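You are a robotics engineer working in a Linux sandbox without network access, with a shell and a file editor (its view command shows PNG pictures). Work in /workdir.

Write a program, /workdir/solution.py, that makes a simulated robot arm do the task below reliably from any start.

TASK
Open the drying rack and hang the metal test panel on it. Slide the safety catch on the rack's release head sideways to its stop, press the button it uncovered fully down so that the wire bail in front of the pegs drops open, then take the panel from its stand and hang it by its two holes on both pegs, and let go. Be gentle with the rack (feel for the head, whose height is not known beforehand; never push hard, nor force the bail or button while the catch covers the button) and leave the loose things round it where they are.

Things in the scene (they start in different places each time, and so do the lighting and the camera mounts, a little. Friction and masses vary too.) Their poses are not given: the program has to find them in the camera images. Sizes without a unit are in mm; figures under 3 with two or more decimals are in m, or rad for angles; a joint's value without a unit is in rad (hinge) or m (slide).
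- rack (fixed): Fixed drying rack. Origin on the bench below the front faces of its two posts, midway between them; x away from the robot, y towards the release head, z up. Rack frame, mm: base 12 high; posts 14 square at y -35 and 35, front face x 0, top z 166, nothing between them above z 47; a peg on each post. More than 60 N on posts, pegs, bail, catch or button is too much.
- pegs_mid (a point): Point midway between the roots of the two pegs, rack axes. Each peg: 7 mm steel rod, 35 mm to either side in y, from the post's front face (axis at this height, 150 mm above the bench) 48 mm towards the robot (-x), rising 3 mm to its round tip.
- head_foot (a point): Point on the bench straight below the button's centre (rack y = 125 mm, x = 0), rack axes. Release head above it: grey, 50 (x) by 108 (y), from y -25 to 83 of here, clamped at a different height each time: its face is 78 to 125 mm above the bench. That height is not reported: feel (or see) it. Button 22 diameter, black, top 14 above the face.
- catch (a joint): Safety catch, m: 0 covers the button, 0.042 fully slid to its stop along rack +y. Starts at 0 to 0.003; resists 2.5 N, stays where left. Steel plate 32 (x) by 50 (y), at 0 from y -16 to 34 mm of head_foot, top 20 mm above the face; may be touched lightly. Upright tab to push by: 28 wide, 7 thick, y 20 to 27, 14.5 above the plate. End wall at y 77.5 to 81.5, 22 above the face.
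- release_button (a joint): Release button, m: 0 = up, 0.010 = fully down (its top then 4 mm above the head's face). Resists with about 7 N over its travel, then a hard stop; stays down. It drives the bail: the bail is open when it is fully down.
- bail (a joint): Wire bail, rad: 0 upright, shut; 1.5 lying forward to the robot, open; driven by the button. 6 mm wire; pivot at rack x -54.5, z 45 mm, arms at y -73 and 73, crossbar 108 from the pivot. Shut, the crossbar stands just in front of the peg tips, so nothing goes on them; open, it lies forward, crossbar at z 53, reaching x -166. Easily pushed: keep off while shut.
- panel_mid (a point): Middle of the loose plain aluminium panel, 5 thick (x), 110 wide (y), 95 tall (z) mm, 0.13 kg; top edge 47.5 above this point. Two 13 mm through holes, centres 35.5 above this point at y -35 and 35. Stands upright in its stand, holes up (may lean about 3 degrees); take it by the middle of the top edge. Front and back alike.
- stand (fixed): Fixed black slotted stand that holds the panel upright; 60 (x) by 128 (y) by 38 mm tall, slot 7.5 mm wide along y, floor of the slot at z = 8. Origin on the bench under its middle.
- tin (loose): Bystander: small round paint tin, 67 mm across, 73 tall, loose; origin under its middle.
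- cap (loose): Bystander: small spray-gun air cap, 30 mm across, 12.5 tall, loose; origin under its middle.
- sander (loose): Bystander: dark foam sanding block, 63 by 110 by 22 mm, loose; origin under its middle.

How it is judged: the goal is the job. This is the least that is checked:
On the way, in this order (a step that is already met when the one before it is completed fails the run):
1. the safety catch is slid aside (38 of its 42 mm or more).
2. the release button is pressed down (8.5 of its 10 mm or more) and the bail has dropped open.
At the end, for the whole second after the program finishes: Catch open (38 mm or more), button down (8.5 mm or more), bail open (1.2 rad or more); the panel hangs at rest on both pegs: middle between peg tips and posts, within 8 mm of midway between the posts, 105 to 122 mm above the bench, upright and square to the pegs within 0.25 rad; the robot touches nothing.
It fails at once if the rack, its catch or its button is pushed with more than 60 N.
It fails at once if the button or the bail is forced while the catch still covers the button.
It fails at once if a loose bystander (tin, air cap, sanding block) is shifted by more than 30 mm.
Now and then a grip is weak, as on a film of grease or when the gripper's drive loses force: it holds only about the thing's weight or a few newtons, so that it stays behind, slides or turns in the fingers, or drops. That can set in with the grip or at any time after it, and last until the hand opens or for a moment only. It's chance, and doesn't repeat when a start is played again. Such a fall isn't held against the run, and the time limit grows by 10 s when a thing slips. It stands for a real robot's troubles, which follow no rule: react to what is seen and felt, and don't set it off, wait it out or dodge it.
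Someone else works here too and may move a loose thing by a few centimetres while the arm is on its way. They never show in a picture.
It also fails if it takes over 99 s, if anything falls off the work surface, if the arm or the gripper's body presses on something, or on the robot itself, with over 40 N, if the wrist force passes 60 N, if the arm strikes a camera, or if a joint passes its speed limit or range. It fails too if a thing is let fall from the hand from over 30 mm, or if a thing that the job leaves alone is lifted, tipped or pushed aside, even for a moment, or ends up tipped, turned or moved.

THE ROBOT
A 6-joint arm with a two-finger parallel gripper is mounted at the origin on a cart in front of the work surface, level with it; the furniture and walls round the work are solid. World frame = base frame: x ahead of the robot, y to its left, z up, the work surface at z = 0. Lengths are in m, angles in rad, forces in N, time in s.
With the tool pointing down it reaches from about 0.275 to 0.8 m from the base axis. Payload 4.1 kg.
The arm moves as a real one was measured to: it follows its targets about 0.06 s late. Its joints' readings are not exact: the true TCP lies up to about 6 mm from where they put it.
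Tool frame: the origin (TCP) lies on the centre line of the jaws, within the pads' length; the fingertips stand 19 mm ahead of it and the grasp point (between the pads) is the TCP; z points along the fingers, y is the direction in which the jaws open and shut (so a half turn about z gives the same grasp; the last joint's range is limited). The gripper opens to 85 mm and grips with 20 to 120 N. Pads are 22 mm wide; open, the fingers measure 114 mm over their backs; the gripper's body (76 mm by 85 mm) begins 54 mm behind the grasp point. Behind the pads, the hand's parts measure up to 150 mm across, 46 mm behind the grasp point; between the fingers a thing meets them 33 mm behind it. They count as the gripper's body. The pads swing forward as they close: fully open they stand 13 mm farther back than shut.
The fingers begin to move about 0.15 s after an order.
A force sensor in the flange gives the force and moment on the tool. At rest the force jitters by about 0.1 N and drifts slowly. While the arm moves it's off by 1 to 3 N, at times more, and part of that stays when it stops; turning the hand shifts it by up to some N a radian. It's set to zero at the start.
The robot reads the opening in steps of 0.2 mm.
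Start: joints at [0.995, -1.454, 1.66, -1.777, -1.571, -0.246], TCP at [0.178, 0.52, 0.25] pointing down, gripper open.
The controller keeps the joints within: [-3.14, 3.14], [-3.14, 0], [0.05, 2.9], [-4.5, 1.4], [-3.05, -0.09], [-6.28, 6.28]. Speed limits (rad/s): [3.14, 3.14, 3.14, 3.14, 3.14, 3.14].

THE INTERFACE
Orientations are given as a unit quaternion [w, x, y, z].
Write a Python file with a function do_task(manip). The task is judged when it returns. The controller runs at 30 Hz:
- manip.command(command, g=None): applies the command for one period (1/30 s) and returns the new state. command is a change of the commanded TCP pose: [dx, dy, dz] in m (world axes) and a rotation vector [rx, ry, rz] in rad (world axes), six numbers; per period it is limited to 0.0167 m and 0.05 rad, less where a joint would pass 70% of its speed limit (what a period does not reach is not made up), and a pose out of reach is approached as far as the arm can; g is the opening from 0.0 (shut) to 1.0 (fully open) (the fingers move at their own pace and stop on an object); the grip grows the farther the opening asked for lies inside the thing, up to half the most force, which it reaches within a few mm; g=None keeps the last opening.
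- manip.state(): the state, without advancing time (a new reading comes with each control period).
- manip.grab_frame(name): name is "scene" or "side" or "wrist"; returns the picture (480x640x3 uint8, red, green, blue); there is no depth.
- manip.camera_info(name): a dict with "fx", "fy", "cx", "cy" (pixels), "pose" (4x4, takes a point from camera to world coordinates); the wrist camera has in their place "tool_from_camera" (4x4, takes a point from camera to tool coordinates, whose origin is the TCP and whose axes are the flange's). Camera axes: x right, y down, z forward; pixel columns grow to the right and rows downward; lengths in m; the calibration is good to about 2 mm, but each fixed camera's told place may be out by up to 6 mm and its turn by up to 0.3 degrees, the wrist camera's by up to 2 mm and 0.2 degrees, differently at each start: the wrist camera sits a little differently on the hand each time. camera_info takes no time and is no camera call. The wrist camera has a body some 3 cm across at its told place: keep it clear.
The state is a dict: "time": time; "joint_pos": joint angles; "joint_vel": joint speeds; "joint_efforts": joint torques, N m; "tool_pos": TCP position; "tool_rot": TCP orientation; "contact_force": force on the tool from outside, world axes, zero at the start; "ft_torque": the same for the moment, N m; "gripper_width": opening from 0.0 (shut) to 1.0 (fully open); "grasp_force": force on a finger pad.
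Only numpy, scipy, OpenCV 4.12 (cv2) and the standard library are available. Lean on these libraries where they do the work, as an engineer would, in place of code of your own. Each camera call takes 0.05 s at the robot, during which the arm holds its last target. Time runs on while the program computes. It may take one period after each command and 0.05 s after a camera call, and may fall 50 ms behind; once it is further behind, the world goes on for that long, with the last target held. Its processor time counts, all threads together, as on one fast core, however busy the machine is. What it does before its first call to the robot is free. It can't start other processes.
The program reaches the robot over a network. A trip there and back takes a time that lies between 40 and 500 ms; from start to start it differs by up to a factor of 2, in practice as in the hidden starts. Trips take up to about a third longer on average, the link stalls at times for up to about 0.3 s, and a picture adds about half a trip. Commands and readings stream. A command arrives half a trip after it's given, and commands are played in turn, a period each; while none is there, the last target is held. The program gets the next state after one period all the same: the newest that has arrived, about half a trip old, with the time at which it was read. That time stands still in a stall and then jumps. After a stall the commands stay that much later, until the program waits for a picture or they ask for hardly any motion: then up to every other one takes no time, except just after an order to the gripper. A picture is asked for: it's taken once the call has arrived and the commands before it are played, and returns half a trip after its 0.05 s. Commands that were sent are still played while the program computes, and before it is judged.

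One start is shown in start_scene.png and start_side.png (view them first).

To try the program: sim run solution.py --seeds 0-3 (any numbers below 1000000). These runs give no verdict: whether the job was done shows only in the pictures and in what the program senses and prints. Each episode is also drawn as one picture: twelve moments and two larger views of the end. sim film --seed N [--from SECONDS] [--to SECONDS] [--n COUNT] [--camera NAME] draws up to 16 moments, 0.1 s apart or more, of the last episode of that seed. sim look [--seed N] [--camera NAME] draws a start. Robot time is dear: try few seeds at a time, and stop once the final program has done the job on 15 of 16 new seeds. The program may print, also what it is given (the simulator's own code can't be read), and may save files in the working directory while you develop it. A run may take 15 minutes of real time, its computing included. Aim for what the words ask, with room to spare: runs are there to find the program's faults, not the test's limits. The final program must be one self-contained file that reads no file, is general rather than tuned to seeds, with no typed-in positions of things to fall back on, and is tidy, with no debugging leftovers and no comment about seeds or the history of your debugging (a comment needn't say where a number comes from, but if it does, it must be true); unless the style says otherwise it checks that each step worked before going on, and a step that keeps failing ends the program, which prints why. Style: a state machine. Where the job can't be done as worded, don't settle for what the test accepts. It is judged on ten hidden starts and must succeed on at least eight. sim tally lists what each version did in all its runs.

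```bash
cd /workdir; ls -la; sim --help; nproc; python3 -V
```

View /workdir/start_scene.png

View /workdir/start_side.png

```text
total 1008
drwxr-xr-x  3 agent agent   4096 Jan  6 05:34 .
drwxr-xr-x 23 root  root    4096 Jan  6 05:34 ..
drwxr-xr-x  2 agent agent   4096 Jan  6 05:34 pics
-rw-r--r--  1 agent agent 492035 Jan  1  1970 start_scene.png
-rw-r--r--  1 agent agent 522896 Jan  1  1970 start_side.png
usage: sim [-h] {run,look,film,tally} ...

positional arguments:
  {run,look,film,tally}

options:
  -h, --help            show this help message and exit
4
Python 3.13.15
```

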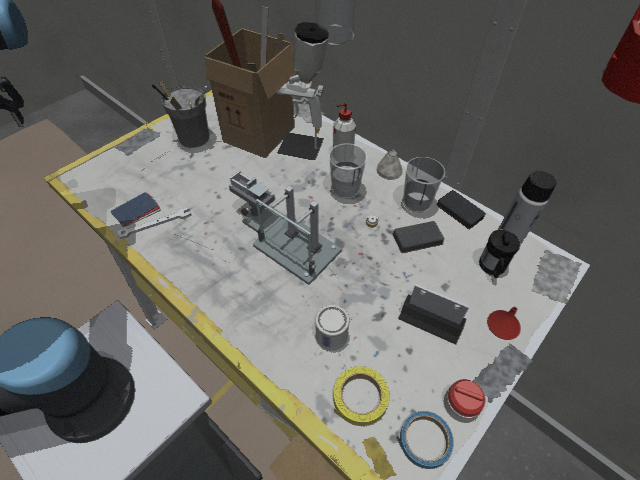

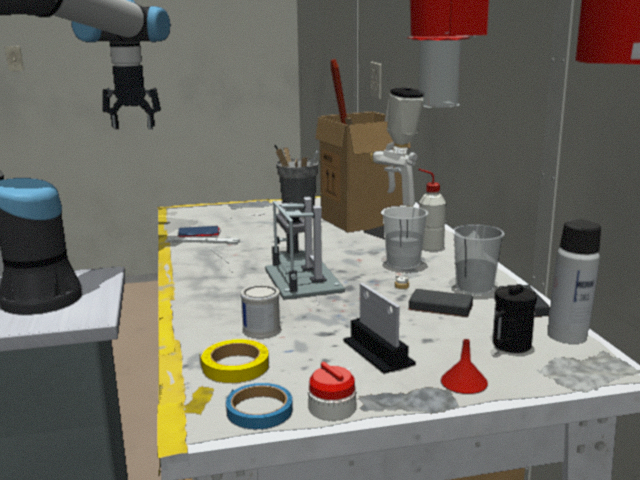

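```bash
cd /workdir; for c in run look film tally; do sim $c --help; done; ls pics; for s in 1 2 3 4 5 6; do sim look --seed $s; done; ls -la pics .; python3 -c "import matplotlib" ; pip list 2>/dev/null
```

```text
usage: sim run [-h] [--seeds SEEDS] [--film] program

positional arguments:
  program

options:
  -h, --help     show this help message and exit
  --seeds SEEDS
  --film
usage: sim look [-h] [--seed SEED] [--camera CAMERA]

options:
  -h, --help       show this help message and exit
  --seed SEED
  --camera CAMERA
usage: sim film [-h] [--seed SEED] [--from START] [--to STOP] [--n N]
                [--camera CAMERA]

options:
  -h, --help       show this help message and exit
  --seed SEED
  --from START
  --to STOP
  --n N
  --camera CAMERA
usage: sim tally [-h] [program]

positional arguments:
  program

options:
  -h, --help  show this help message and exit
picture: /workdir/pics/look_1.png
picture: /workdir/pics/look_2.png
picture: /workdir/pics/look_3.png
picture: /workdir/pics/look_4.png
picture: /workdir/pics/look_5.png
picture: /workdir/pics/look_6.png
.:
total 1008
drwxr-xr-x  3 agent agent   4096 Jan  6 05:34 .
drwxr-xr-x 23 root  root    4096 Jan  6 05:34 ..
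drwxr-xr-x  2 agent agent   4096 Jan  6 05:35 pics
-rw-r--r--  1 agent agent 492035 Jan  1  1970 start_scene.png
-rw-r--r--  1 agent agent 522896 Jan  1  1970 start_side.png

pics:
total 2896
drwxr-xr-x 2 agent agent   4096 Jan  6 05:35 .
drwxr-xr-x 3 agent agent   4096 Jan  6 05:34 ..
-rw-r--r-- 1 agent agent 486047 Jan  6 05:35 look_1.png
-rw-r--r-- 1 agent agent 492577 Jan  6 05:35 look_2.png
-rw-r--r-- 1 agent agent 489440 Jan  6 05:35 look_3.png
-rw-r--r-- 1 agent agent 490394 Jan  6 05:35 look_4.png
-rw-r--r-- 1 agent agent 499481 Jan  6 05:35 look_5.png
-rw-r--r-- 1 agent agent 488154 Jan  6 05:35 look_6.png
Traceback (most recent call last):
  File "<string>", line 1, in <module>
    import matplotlib
ModuleNotFoundError: No module named 'matplotlib'
```

```bash
cd /workdir; python3 -c "
import cv2,numpy as np
I=[cv2.imread(f'pics/look_{s}.png') for s in range(1,7)]
print(I[0].shape)
cv2.imwrite('m.png',np.vstack([np.hstack(I[:3]),np.hstack(I[3:])]))"
cat > probe0.py <<'E'
import pickle,numpy as np,time
def do_task(m):
    d={}
    print(m.state())
    for n in ('scene','side','wrist'):
        d[n]=(m.grab_frame(n),m.camera_info(n)); print(n,d[n][1],m.state()['time'])
    d['st']=m.state()
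    pickle.dump(d,open('data/start_%d.pk'%int(time.time()*1000),'wb'))
E
mkdir -p data; time sim run probe0.py --seeds 0; ls data
```

View /workdir/m.png

```text
(480, 640, 3)
seed 0: ran (1.78 s)
  peaks (forces smoothed over 0.04 s; joint_speed as a share of its limit): {'wrist_N': 0.02, 'joint_speed': 0.0}
  printed:
    {'time': 0.0, 'joint_pos': array([ 0.994884, -1.453512,  1.660032, -1.777296, -1.5708  , -0.246156]), 'joint_vel': array([ 0.00117588, -0.00134966, -0.00378356, -0.00067604, -0.00356992,
            0.00039733]), 'joint_efforts': array([ 3.42916149e-03, -2.79553604e+01, -2.26715029e+01, -2.52435142e+00,
           -2.42691359e-04,  1.87748219e-03]), 'tool_pos': array([0.17810345, 0.52033344, 0.25029665]), 'tool_rot': array([ 5.42595797e-06,  8.13576208e-01,  5.81458299e-01, -8.78787441e-06]), 'contact_force': array([0., 0., 0.]), 'ft_torque': array([-9.06042205e-05, -1.27483033e-03,  7.71158123e-04]), 'grasp_force': 0.0, 'gripper_width': 1.0001405152224825}
    scene {'fx': 441.1562871058645, 'fy': 441.1562871058645, 'cx': 326.3156639607536, 'cy': 233.47771752216818, 'pose': array([[ 0.63514201, -0.61026338,  0.47346937,  0.08599839],
           [-0.77206778, -0.48375618,  0.41217873, -0.51783543],
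           [-0.02249385, -0.62734247, -0.77841856,  0.82044581],
           [ 0.        ,  0.        ,  0.        ,  1.        ]])} 0.125
    side {'fx': 702.255375440588, 'fy': 702.255375440588, 'cx': 317.7821145322686, 'cy': 242.1425953802285, 'pose': array([[ 0.97111331, -0.09470209,  0.21902158,  0.24229198],
           [-0.23759739, -0.29892517,  0.92422466, -1.3473808 ],
           [-0.02205495, -0.94956583, -0.31279118,  0.52360178],
           [ 0.        ,  0.        ,  0.        ,  1.        ]])} 0.2917
    wrist {'fx': 392.1702613504375, 'fy': 392.1702613504375, 'cx': 321.71900541997195, 'cy': 242.0870394253005, 'tool_from_camera': array([[-1.94895574e-04, -9.65993119e-01, -2.58567701e-01,
             6.55360025e-02],
           [ 9.99999392e-01,  9.23499371e-05, -1.09876391e-03,
             2.13916391e-02],
           [ 1.08527709e-03, -2.58567758e-01,  9.65992514e-01,
            -1.24360339e-01],
           [ 0.00000000e+00,  0.00000000e+00,  0.00000000e+00,
             1.00000000e+00]])} 0.45
1 run
start_1799213737990.pk

real	0m3.085s
user	0m0.023s
sys	0m0.000s
```

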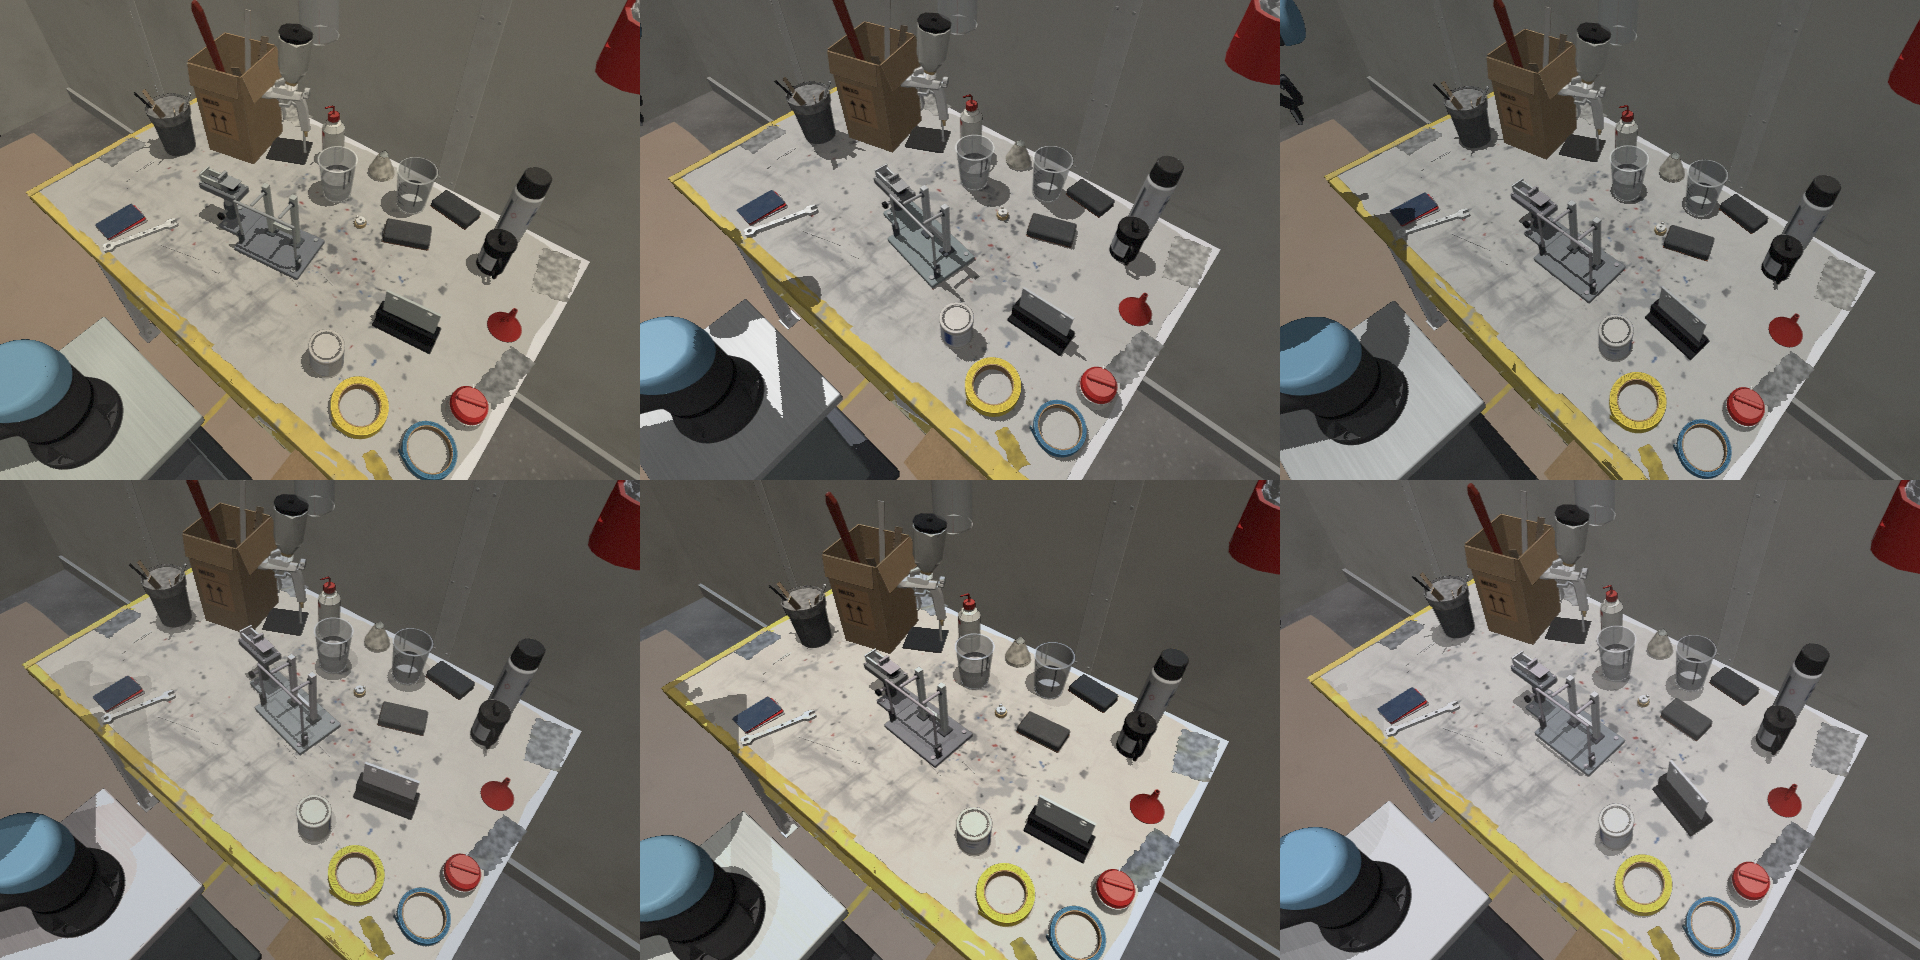

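```bash
cd /workdir; python3 -c "
import pickle,glob,numpy as np,cv2
d=pickle.load(open(glob.glob('data/start*')[0],'rb'))
im,c=d['scene']
def bp(u,v,z):
    T=c['pose'];r=T[:3,:3]@np.array([(u-c['cx'])/c['fx'],(v-c['cy'])/c['fy'],1]);return (T[:3,3]+r*(z-T[2,3])/r[2]).round(3)
for n,p in dict(rack=(303,240,0.012),stand=(432,322,0),tin=(332,335,0),box=(265,155,0),box2=(225,142,0),cup=(347,190,0),cup2=(420,205,0),mug=(495,265,0),c1=(47,180,0),c2=(590,265,0),pot=(192,140,0),e=(350,465,0)).items():print(n,bp(*p))
cv2.imwrite('m.png',np.hstack([cv2.resize(im[150:300,210:370,::-1],None,fx=5,fy=5,interpolation=cv2.INTER_CUBIC),cv2.resize(d['wrist'][0][...,::-1],(1000,750))]))
print(abs(cv2.imread('start_scene.png')[...,::-1].astype(int)-im).mean())
"
```

View /workdir/m.png

```text
rack [ 0.529 -0.06   0.012]
stand [ 0.54 -0.4   0.  ]
tin [ 0.389 -0.259  0.   ]
box [0.696 0.231 0.   ]
box2 [0.665 0.362 0.   ]
cup [ 0.73  -0.033  0.   ]
cup2 [ 0.802 -0.209  0.   ]
mug [ 0.75  -0.437  0.   ]
c1 [0.259 0.626 0.   ]
c2 [ 0.88 -0.6   0.  ]
pot [0.612 0.445 0.   ]
e [ 0.225 -0.431  0.   ]
28.389661458333332
```

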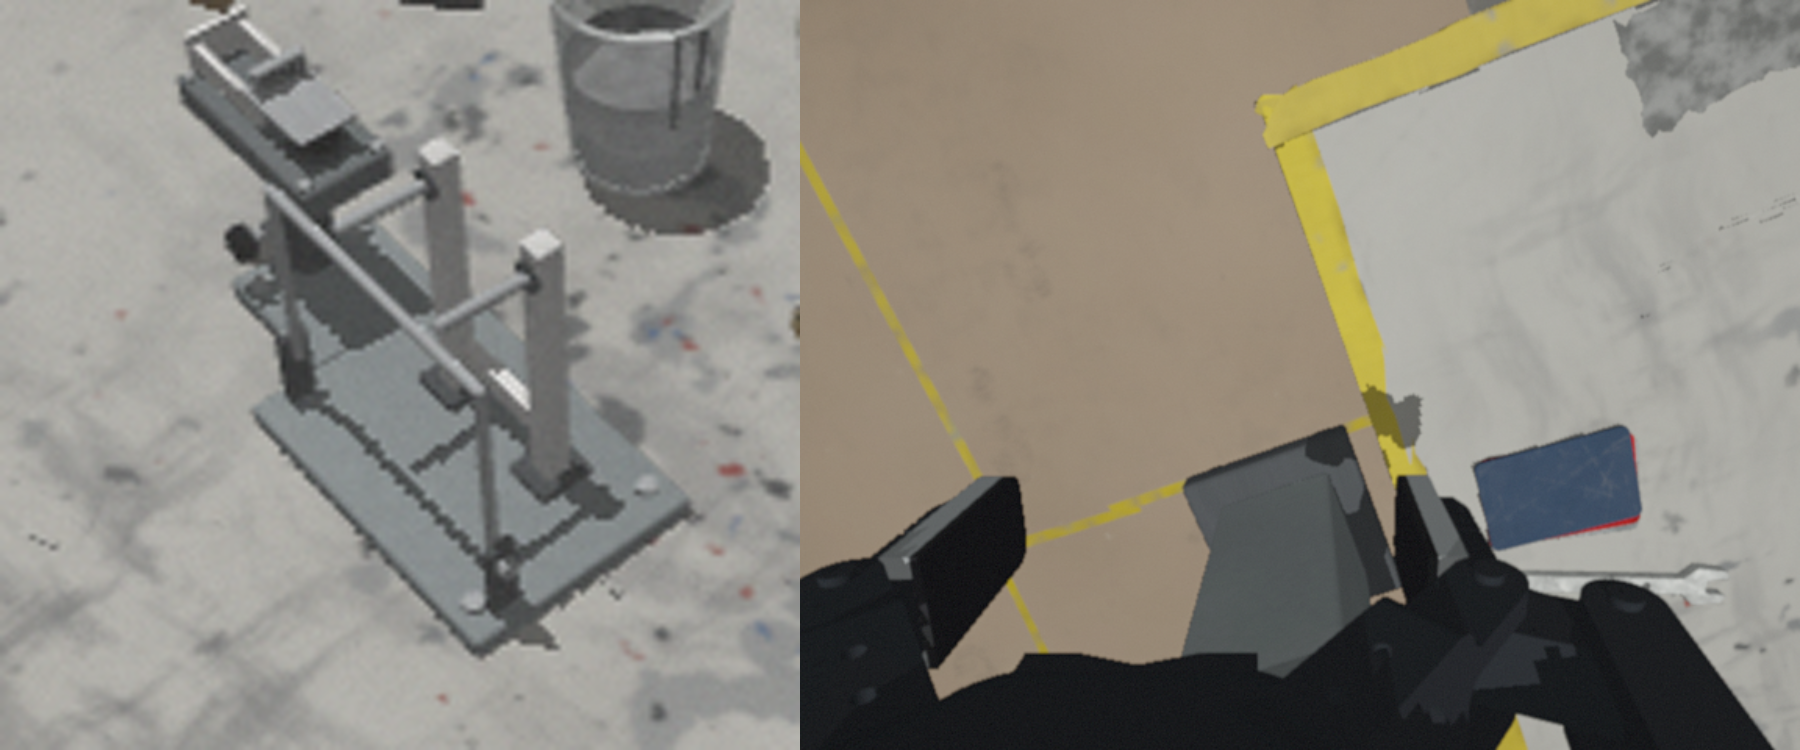

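```bash
cd /workdir; cat > probe1.py <<'E'
import pickle,numpy as np,time
from scipy.spatial.transform import Rotation as R
def rot(s): q=s['tool_rot']; return R.from_quat([q[1],q[2],q[3],q[0]])
def down(yaw,tilt=0): return R.from_euler('z',yaw,degrees=True)*R.from_euler('x',np.pi)*R.from_euler('y',tilt,degrees=True)
def do_task(m):
    s=m.state(); P=[s['tool_pos'].copy(),rot(s)]; log=[]; shots=[]
    def go(p,r,g=0.0):
        p=np.array(p);d=p-P[0];w=(r*P[1].inv()).as_rotvec()
        n=int(30*max(np.linalg.norm(d)/0.3*1.5,np.linalg.norm(w)/1.3*1.5,0.5))
        u=np.linspace(0,1,n+1);u=u*u*(3-2*u)
        for k in np.diff(u):
            s=m.command(np.r_[d*k,w*k],g);P[0]=P[0]+d*k;log.append((P[0].copy(),s))
        P[1]=r
        for i in range(15): log.append((P[0].copy(),m.command(np.zeros(6),g)))
    def shot(n='wrist'):
        a=m.state();im=m.grab_frame(n);b=m.state()
        shots.append((n,im,m.camera_info(n),b));print(n,a['time'],b['time'],((b['tool_pos']-P[0])*1e3).round(2),np.degrees((rot(b)*P[1].inv()).as_rotvec()).round(3),b['contact_force'].round(1))
    shot('scene');shot('side')
    for p,y,t in [((0.42,0.2,0.3),90,0),((0.5,-0.05,0.3),90,0),((0.5,0.03,0.22),90,0),((0.5,-0.08,0.22),90,0),((0.46,0.0,0.22),90,0),((0.45,0.0,0.24),0,0),((0.52,0.03,0.22),-90,0),((0.52,0.12,0.22),-90,0),((0.52,0.0,0.24),-170,0),((0.52,-0.3,0.25),-90,0),((0.52,-0.38,0.18),-90,0),((0.48,-0.4,0.18),0,0),((0.52,-0.42,0.18),90,0)]:
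        go(p,down(y,t));shot()
    shot('scene');shot('side')
    pickle.dump((shots,log),open('data/views_%d.pk'%int(time.time()*1000),'wb'))
E
time sim run probe1.py --seeds 0; python3 -c "
import pickle,glob,numpy as np,cv2
S,L=pickle.load(open(sorted(glob.glob('data/views*'))[-1],'rb'))
I=[s[1][...,::-1] for s in S[2:14]]
cv2.imwrite('m.png',np.vstack([np.hstack(I[i:i+3]) for i in range(0,12,3)]))"
```

View /workdir/m.png

```text
seed 0: ran (26.93 s, 0.05 s of it while the program computed)
  peaks (forces smoothed over 0.04 s; joint_speed as a share of its limit): {'wrist_N': 2.3, 'joint_speed': 0.56}
  printed:
    scene 0.0 0.125 [-0.01  0.02  0.02] [ 0.002 -0.001 -0.001] [ 0.1 -0.1  0.1]
    side 0.125 0.2917 [0.01 0.01 0.02] [ 0.002 -0.001 -0.002] [ 0.1 -0.2 -0.1]
    wrist 2.7917 2.9583 [-0.    0.02  0.02] [ 0.002 -0.003 -0.   ] [-2.3  0.4 -0.5]
    wrist 4.7583 4.925 [-0.    0.01  0.01] [ 0.002 -0.    -0.004] [-2.6  0.1 -0.4]
    wrist 5.9583 6.125 [0.   0.   0.02] [ 0.    -0.    -0.004] [-2.3  0.  -0.1]
    wrist 7.1583 7.325 [-0.01  0.01  0.01] [ 0.002 -0.001 -0.005] [-2.5  0.5 -0.1]
    wrist 8.325 8.4917 [-0.01  0.01 -0.01] [ 0.     0.002 -0.002] [-2.  -0.1 -0.2]
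    wrist 10.7833 10.9583 [ 0.   -0.    0.02] [-0.003 -0.001 -0.002] [ 5.3 -5.3 -0.4]
    wrist 13.2583 13.425 [-0.01  0.01  0.02] [-0.002 -0.    -0.002] [ -0.4 -13.1   0.1]
    wrist 14.425 14.5917 [-0.01  0.03 -0.01] [-0.001  0.002 -0.002] [ -0.5 -12.7  -0.3]
    wrist 16.6917 16.8833 [0.01 0.02 0.03] [-0.002 -0.     0.001] [-7.6 -8.2 -0. ]
    wrist 18.9833 19.15 [-0.    0.01 -0.01] [-0.001  0.002 -0.002] [ -0.2 -12.5  -0.4]
    wrist 20.15 20.3083 [0.   0.02 0.  ] [-0.002  0.001 -0.002] [ -0.5 -12.4   0.1]
    wrist 22.6083 22.7667 [ 0.    0.03 -0.  ] [ 0.001 -0.001 -0.   ] [ 5.3 -5.1 -0.1]
    wrist 25.0667 25.2333 [ 0.01 -0.    0.05] [-0.001 -0.003 -0.002] [-2.7  0.3 -0. ]
    scene 25.2333 25.3917 [-0.    0.01  0.02] [ 0.001 -0.    -0.002] [-2.8  0.4 -0. ]
    side 25.3917 25.55 [-0.01  0.01  0.01] [ 0.002 -0.001 -0.003] [-2.9  0.2  0. ]
seed 0 drawn, picture: /workdir/pics/film_2_0.png
1 run

real	0m17.772s
user	0m0.022s
sys	0m0.000s
```

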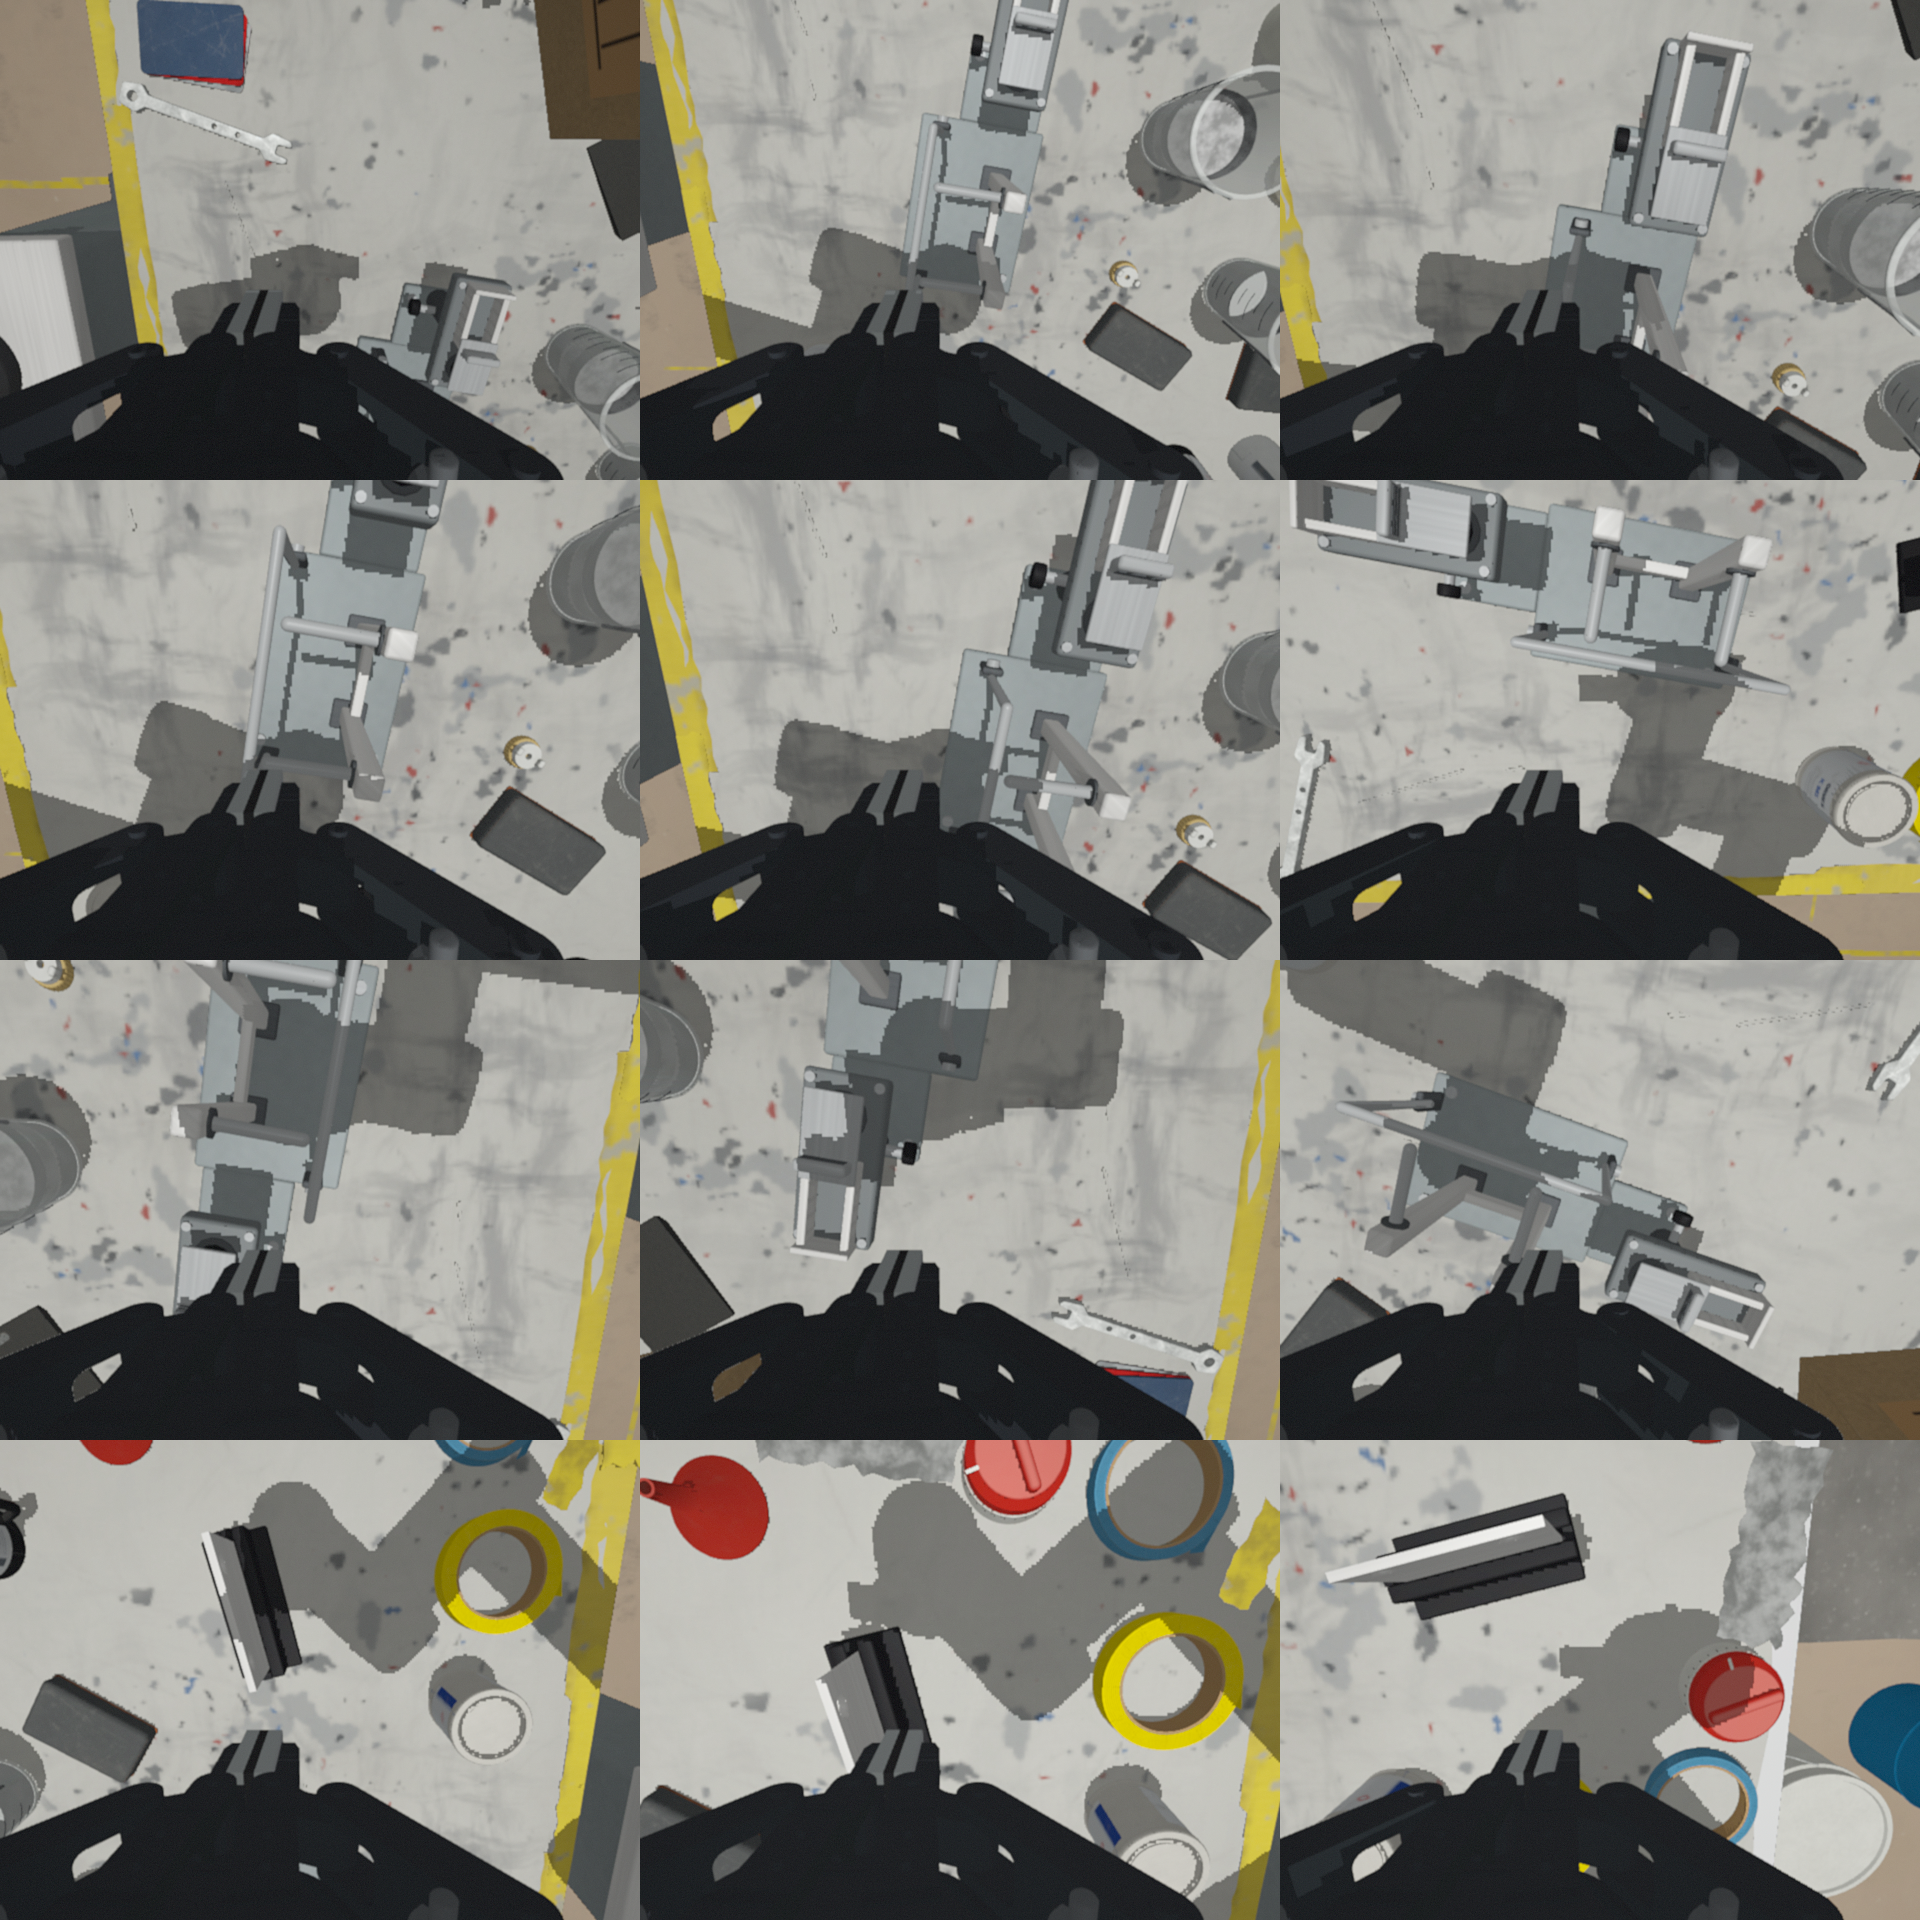

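```bash
cd /workdir; python3 -c "
import pickle,glob,numpy as np,cv2
S,L=pickle.load(open(sorted(glob.glob('data/views*'))[-1],'rb'))
def z(i,x,y,w,h,f): return cv2.resize(S[i][1][y:y+h,x:x+w,::-1],None,fx=f,fy=f,interpolation=cv2.INTER_CUBIC)
cv2.imwrite('m.png',np.vstack([np.hstack([z(4,300,20,200,240,4),z(5,230,30,240,240,4)]),np.hstack([z(9,130,60,200,240,4),z(13,30,0,320,320,3)])]))
t=np.array([s['time'] for p,s in L]);print(np.diff(t)[:100].round(3)); print([round(s['gripper_width'],3) for p,s in L[:60]])"
```

View /workdir/m.png

```bash
cd /workdir; sim run probe0.py --seeds 1-11 | grep -E "^seed|wrist \{|\]\]\)\} " | cut -c1-150 | tail -30
```

```text
[0.033 0.033 0.033 0.033 0.033 0.033 0.033 0.033 0.033 0.033 0.033 0.033
 0.033 0.033 0.033 0.033 0.033 0.033 0.033 0.033 0.033 0.033 0.033 0.033
 0.033 0.033 0.033 0.033 0.033 0.033 0.033 0.033 0.033 0.033 0.033 0.033
 0.033 0.033 0.033 0.033 0.033 0.033 0.033 0.033 0.033 0.033 0.033 0.033
 0.033 0.033 0.033 0.025 0.042 0.033 0.033 0.025 0.042 0.033 0.033 0.033
 0.033 0.033 0.033 0.033 0.033 0.033 0.033 0.033 0.033 0.033 0.033 0.033
 0.033 0.033 0.2   0.033 0.033 0.033 0.033 0.033 0.033 0.033 0.033 0.033
 0.033 0.025 0.042 0.033 0.033 0.033 0.033 0.033 0.033 0.033 0.033 0.033
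 0.033 0.033 0.033 0.033]
[1.0, 1.0, 1.0, 1.0, 1.0, 1.0, 0.994, 0.947, 0.897, 0.844, 0.79, 0.735, 0.678, 0.618, 0.559, 0.5, 0.439, 0.378, 0.315, 0.252, 0.189, 0.128, 0.069, 0.013, 0.002, 0.0, 0.0, 0.0, 0.0, 0.0, 0.0, 0.0, 0.0, 0.0, 0.0, 0.0, 0.0, 0.0, 0.0, 0.0, 0.0, 0.0, 0.0, 0.0, 0.0, 0.0, 0.0, 0.0, 0.0, 0.0, 0.0, 0.0, 0.0, 0.0, 0.0, 0.0, 0.0, 0.0, 0.0, 0.0]
```

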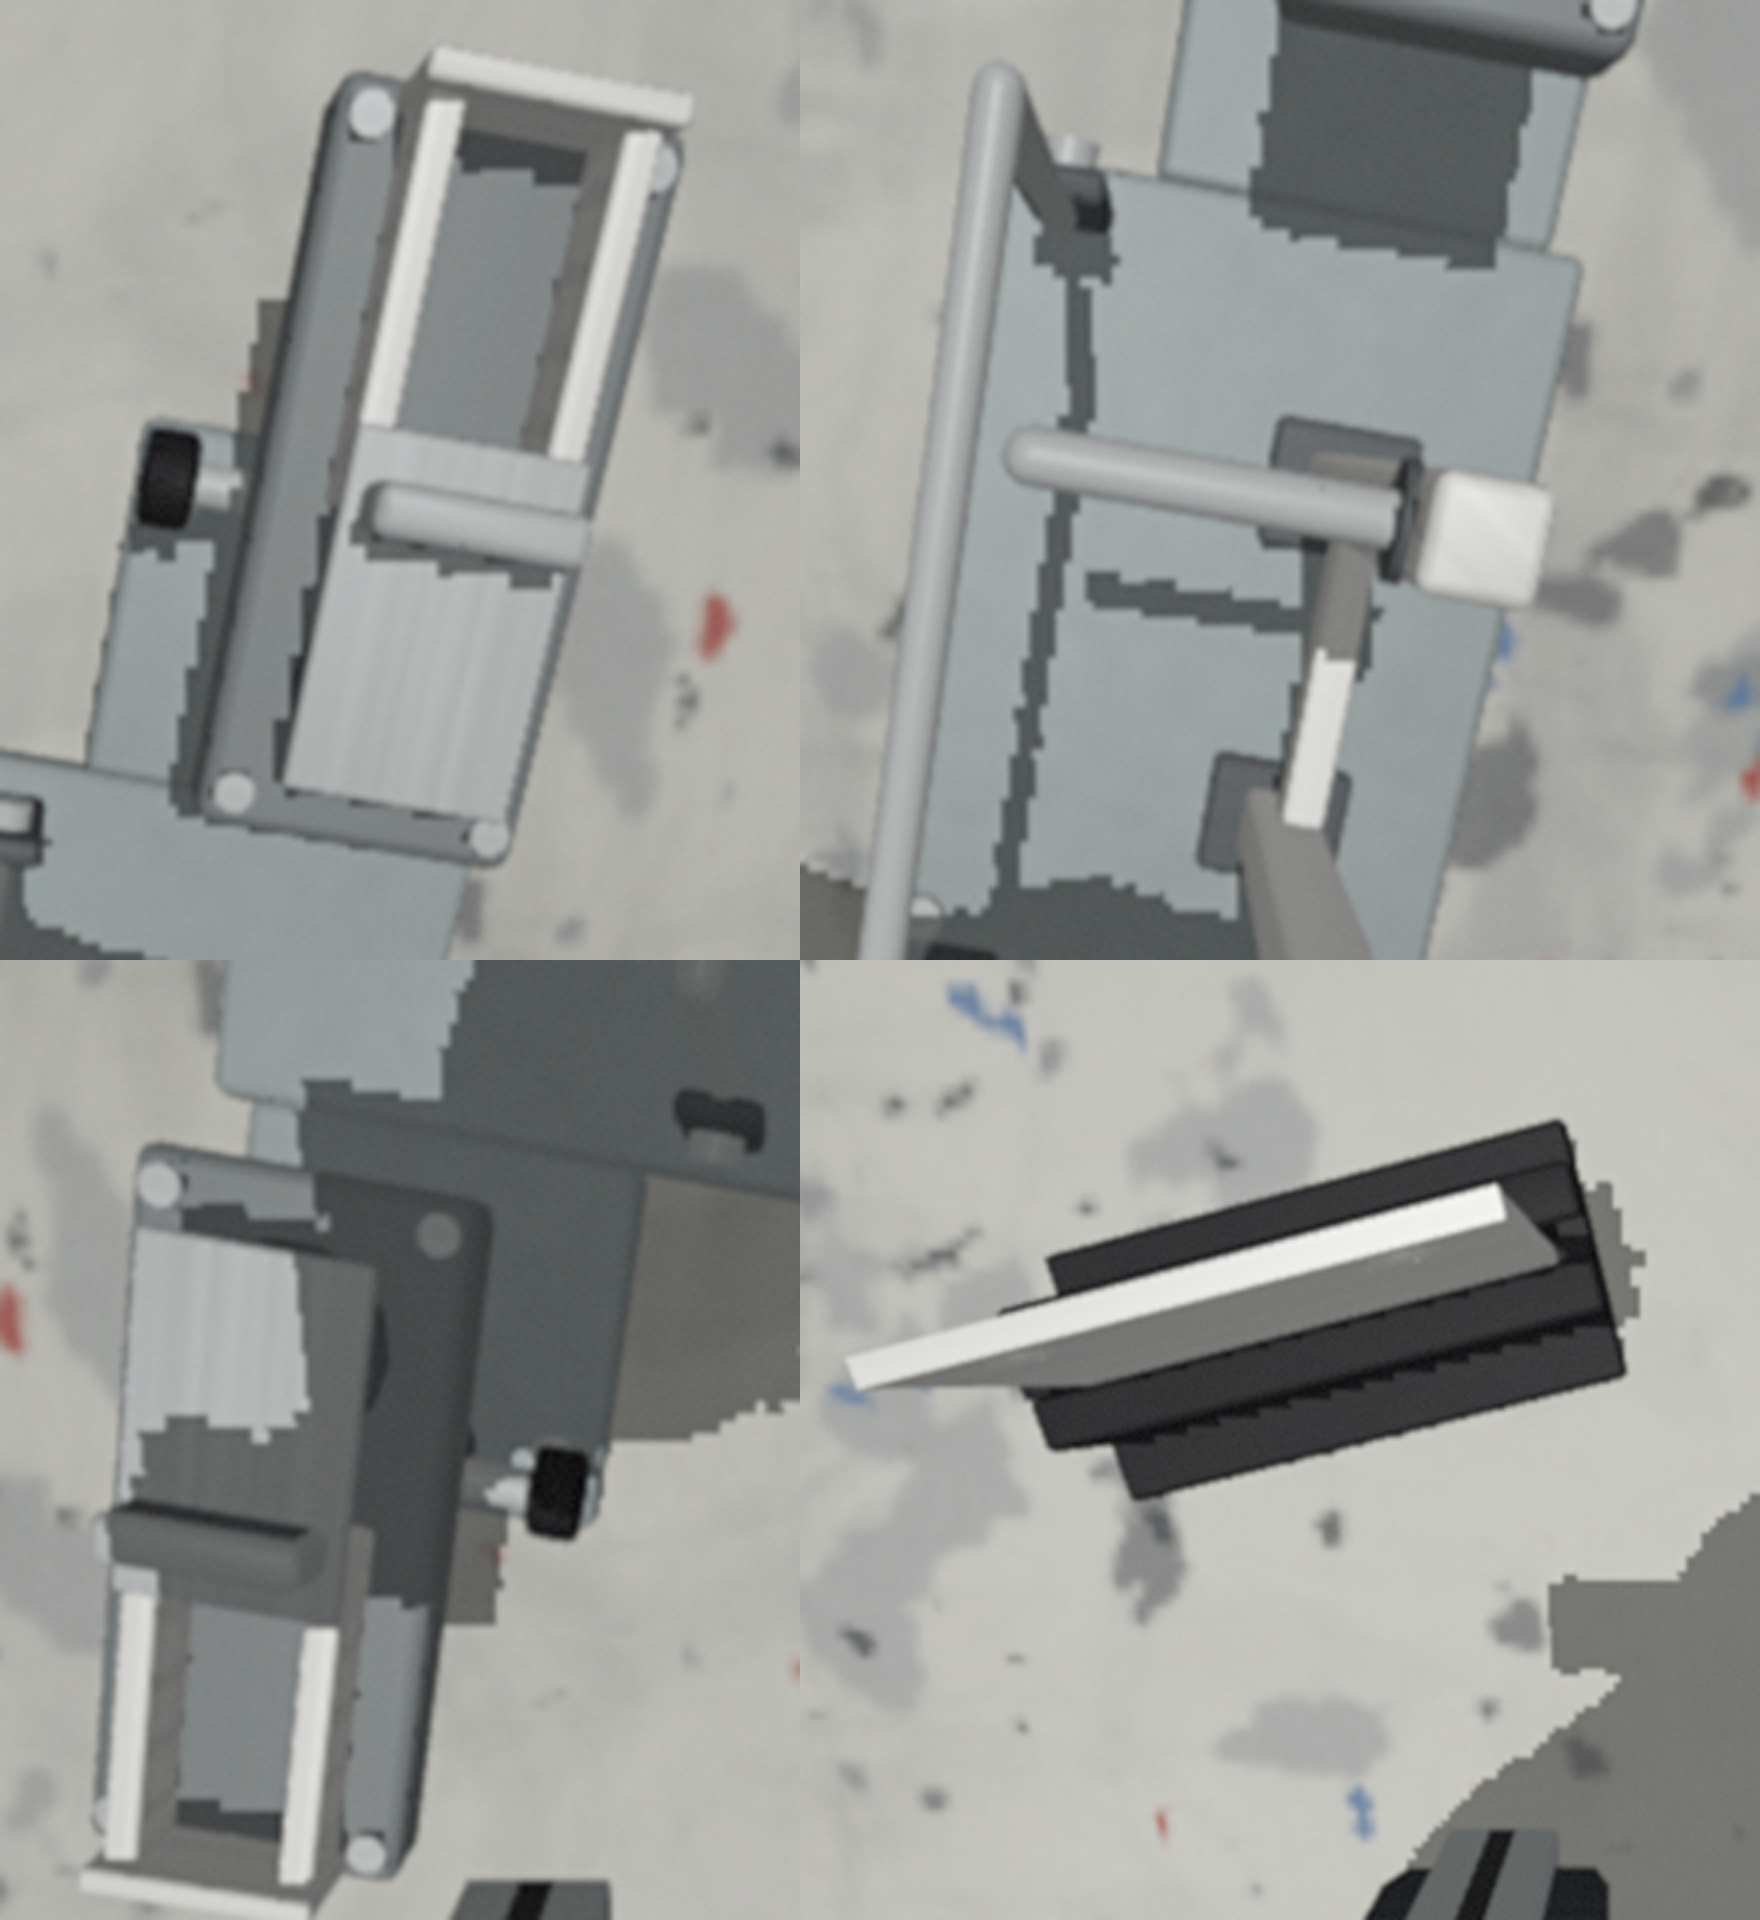

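```text
seed 6: ran (1.72 s)
           [ 0.        ,  0.        ,  0.        ,  1.        ]])} 0.1167
           [ 0.        ,  0.        ,  0.        ,  1.        ]])} 0.25
    wrist {'fx': 392.1702613504375, 'fy': 392.1702613504375, 'cx': 321.71900541997195, 'cy': 242.0870394253005, 'tool_from_camera': array([[-1.9489557
             1.00000000e+00]])} 0.3917
seed 7: ran (1.94 s)
           [ 0.        ,  0.        ,  0.        ,  1.        ]])} 0.1667
           [ 0.        ,  0.        ,  0.        ,  1.        ]])} 0.375
    wrist {'fx': 392.1702613504375, 'fy': 392.1702613504375, 'cx': 321.71900541997195, 'cy': 242.0870394253005, 'tool_from_camera': array([[-1.9489557
             1.00000000e+00]])} 0.5917
seed 8: ran (1.92 s)
           [ 0.        ,  0.        ,  0.        ,  1.        ]])} 0.1583
           [ 0.        ,  0.        ,  0.        ,  1.        ]])} 0.3667
    wrist {'fx': 392.1702613504375, 'fy': 392.1702613504375, 'cx': 321.71900541997195, 'cy': 242.0870394253005, 'tool_from_camera': array([[-1.9489557
             1.00000000e+00]])} 0.575
seed 9: ran (1.88 s)
           [ 0.        ,  0.        ,  0.        ,  1.        ]])} 0.1417
           [ 0.        ,  0.        ,  0.        ,  1.        ]])} 0.3417
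    wrist {'fx': 392.1702613504375, 'fy': 392.1702613504375, 'cx': 321.71900541997195, 'cy': 242.0870394253005, 'tool_from_camera': array([[-1.9489557
             1.00000000e+00]])} 0.5417
seed 10: ran (1.83 s)
           [ 0.        ,  0.        ,  0.        ,  1.        ]])} 0.1333
           [ 0.        ,  0.        ,  0.        ,  1.        ]])} 0.3167
    wrist {'fx': 392.1702613504375, 'fy': 392.1702613504375, 'cx': 321.71900541997195, 'cy': 242.0870394253005, 'tool_from_camera': array([[-1.9489557
             1.00000000e+00]])} 0.4917
seed 11: ran (1.93 s)
           [ 0.        ,  0.        ,  0.        ,  1.        ]])} 0.1667
           [ 0.        ,  0.        ,  0.        ,  1.        ]])} 0.375
    wrist {'fx': 392.1702613504375, 'fy': 392.1702613504375, 'cx': 321.71900541997195, 'cy': 242.0870394253005, 'tool_from_camera': array([[-1.9489557
             1.00000000e+00]])} 0.5833
```

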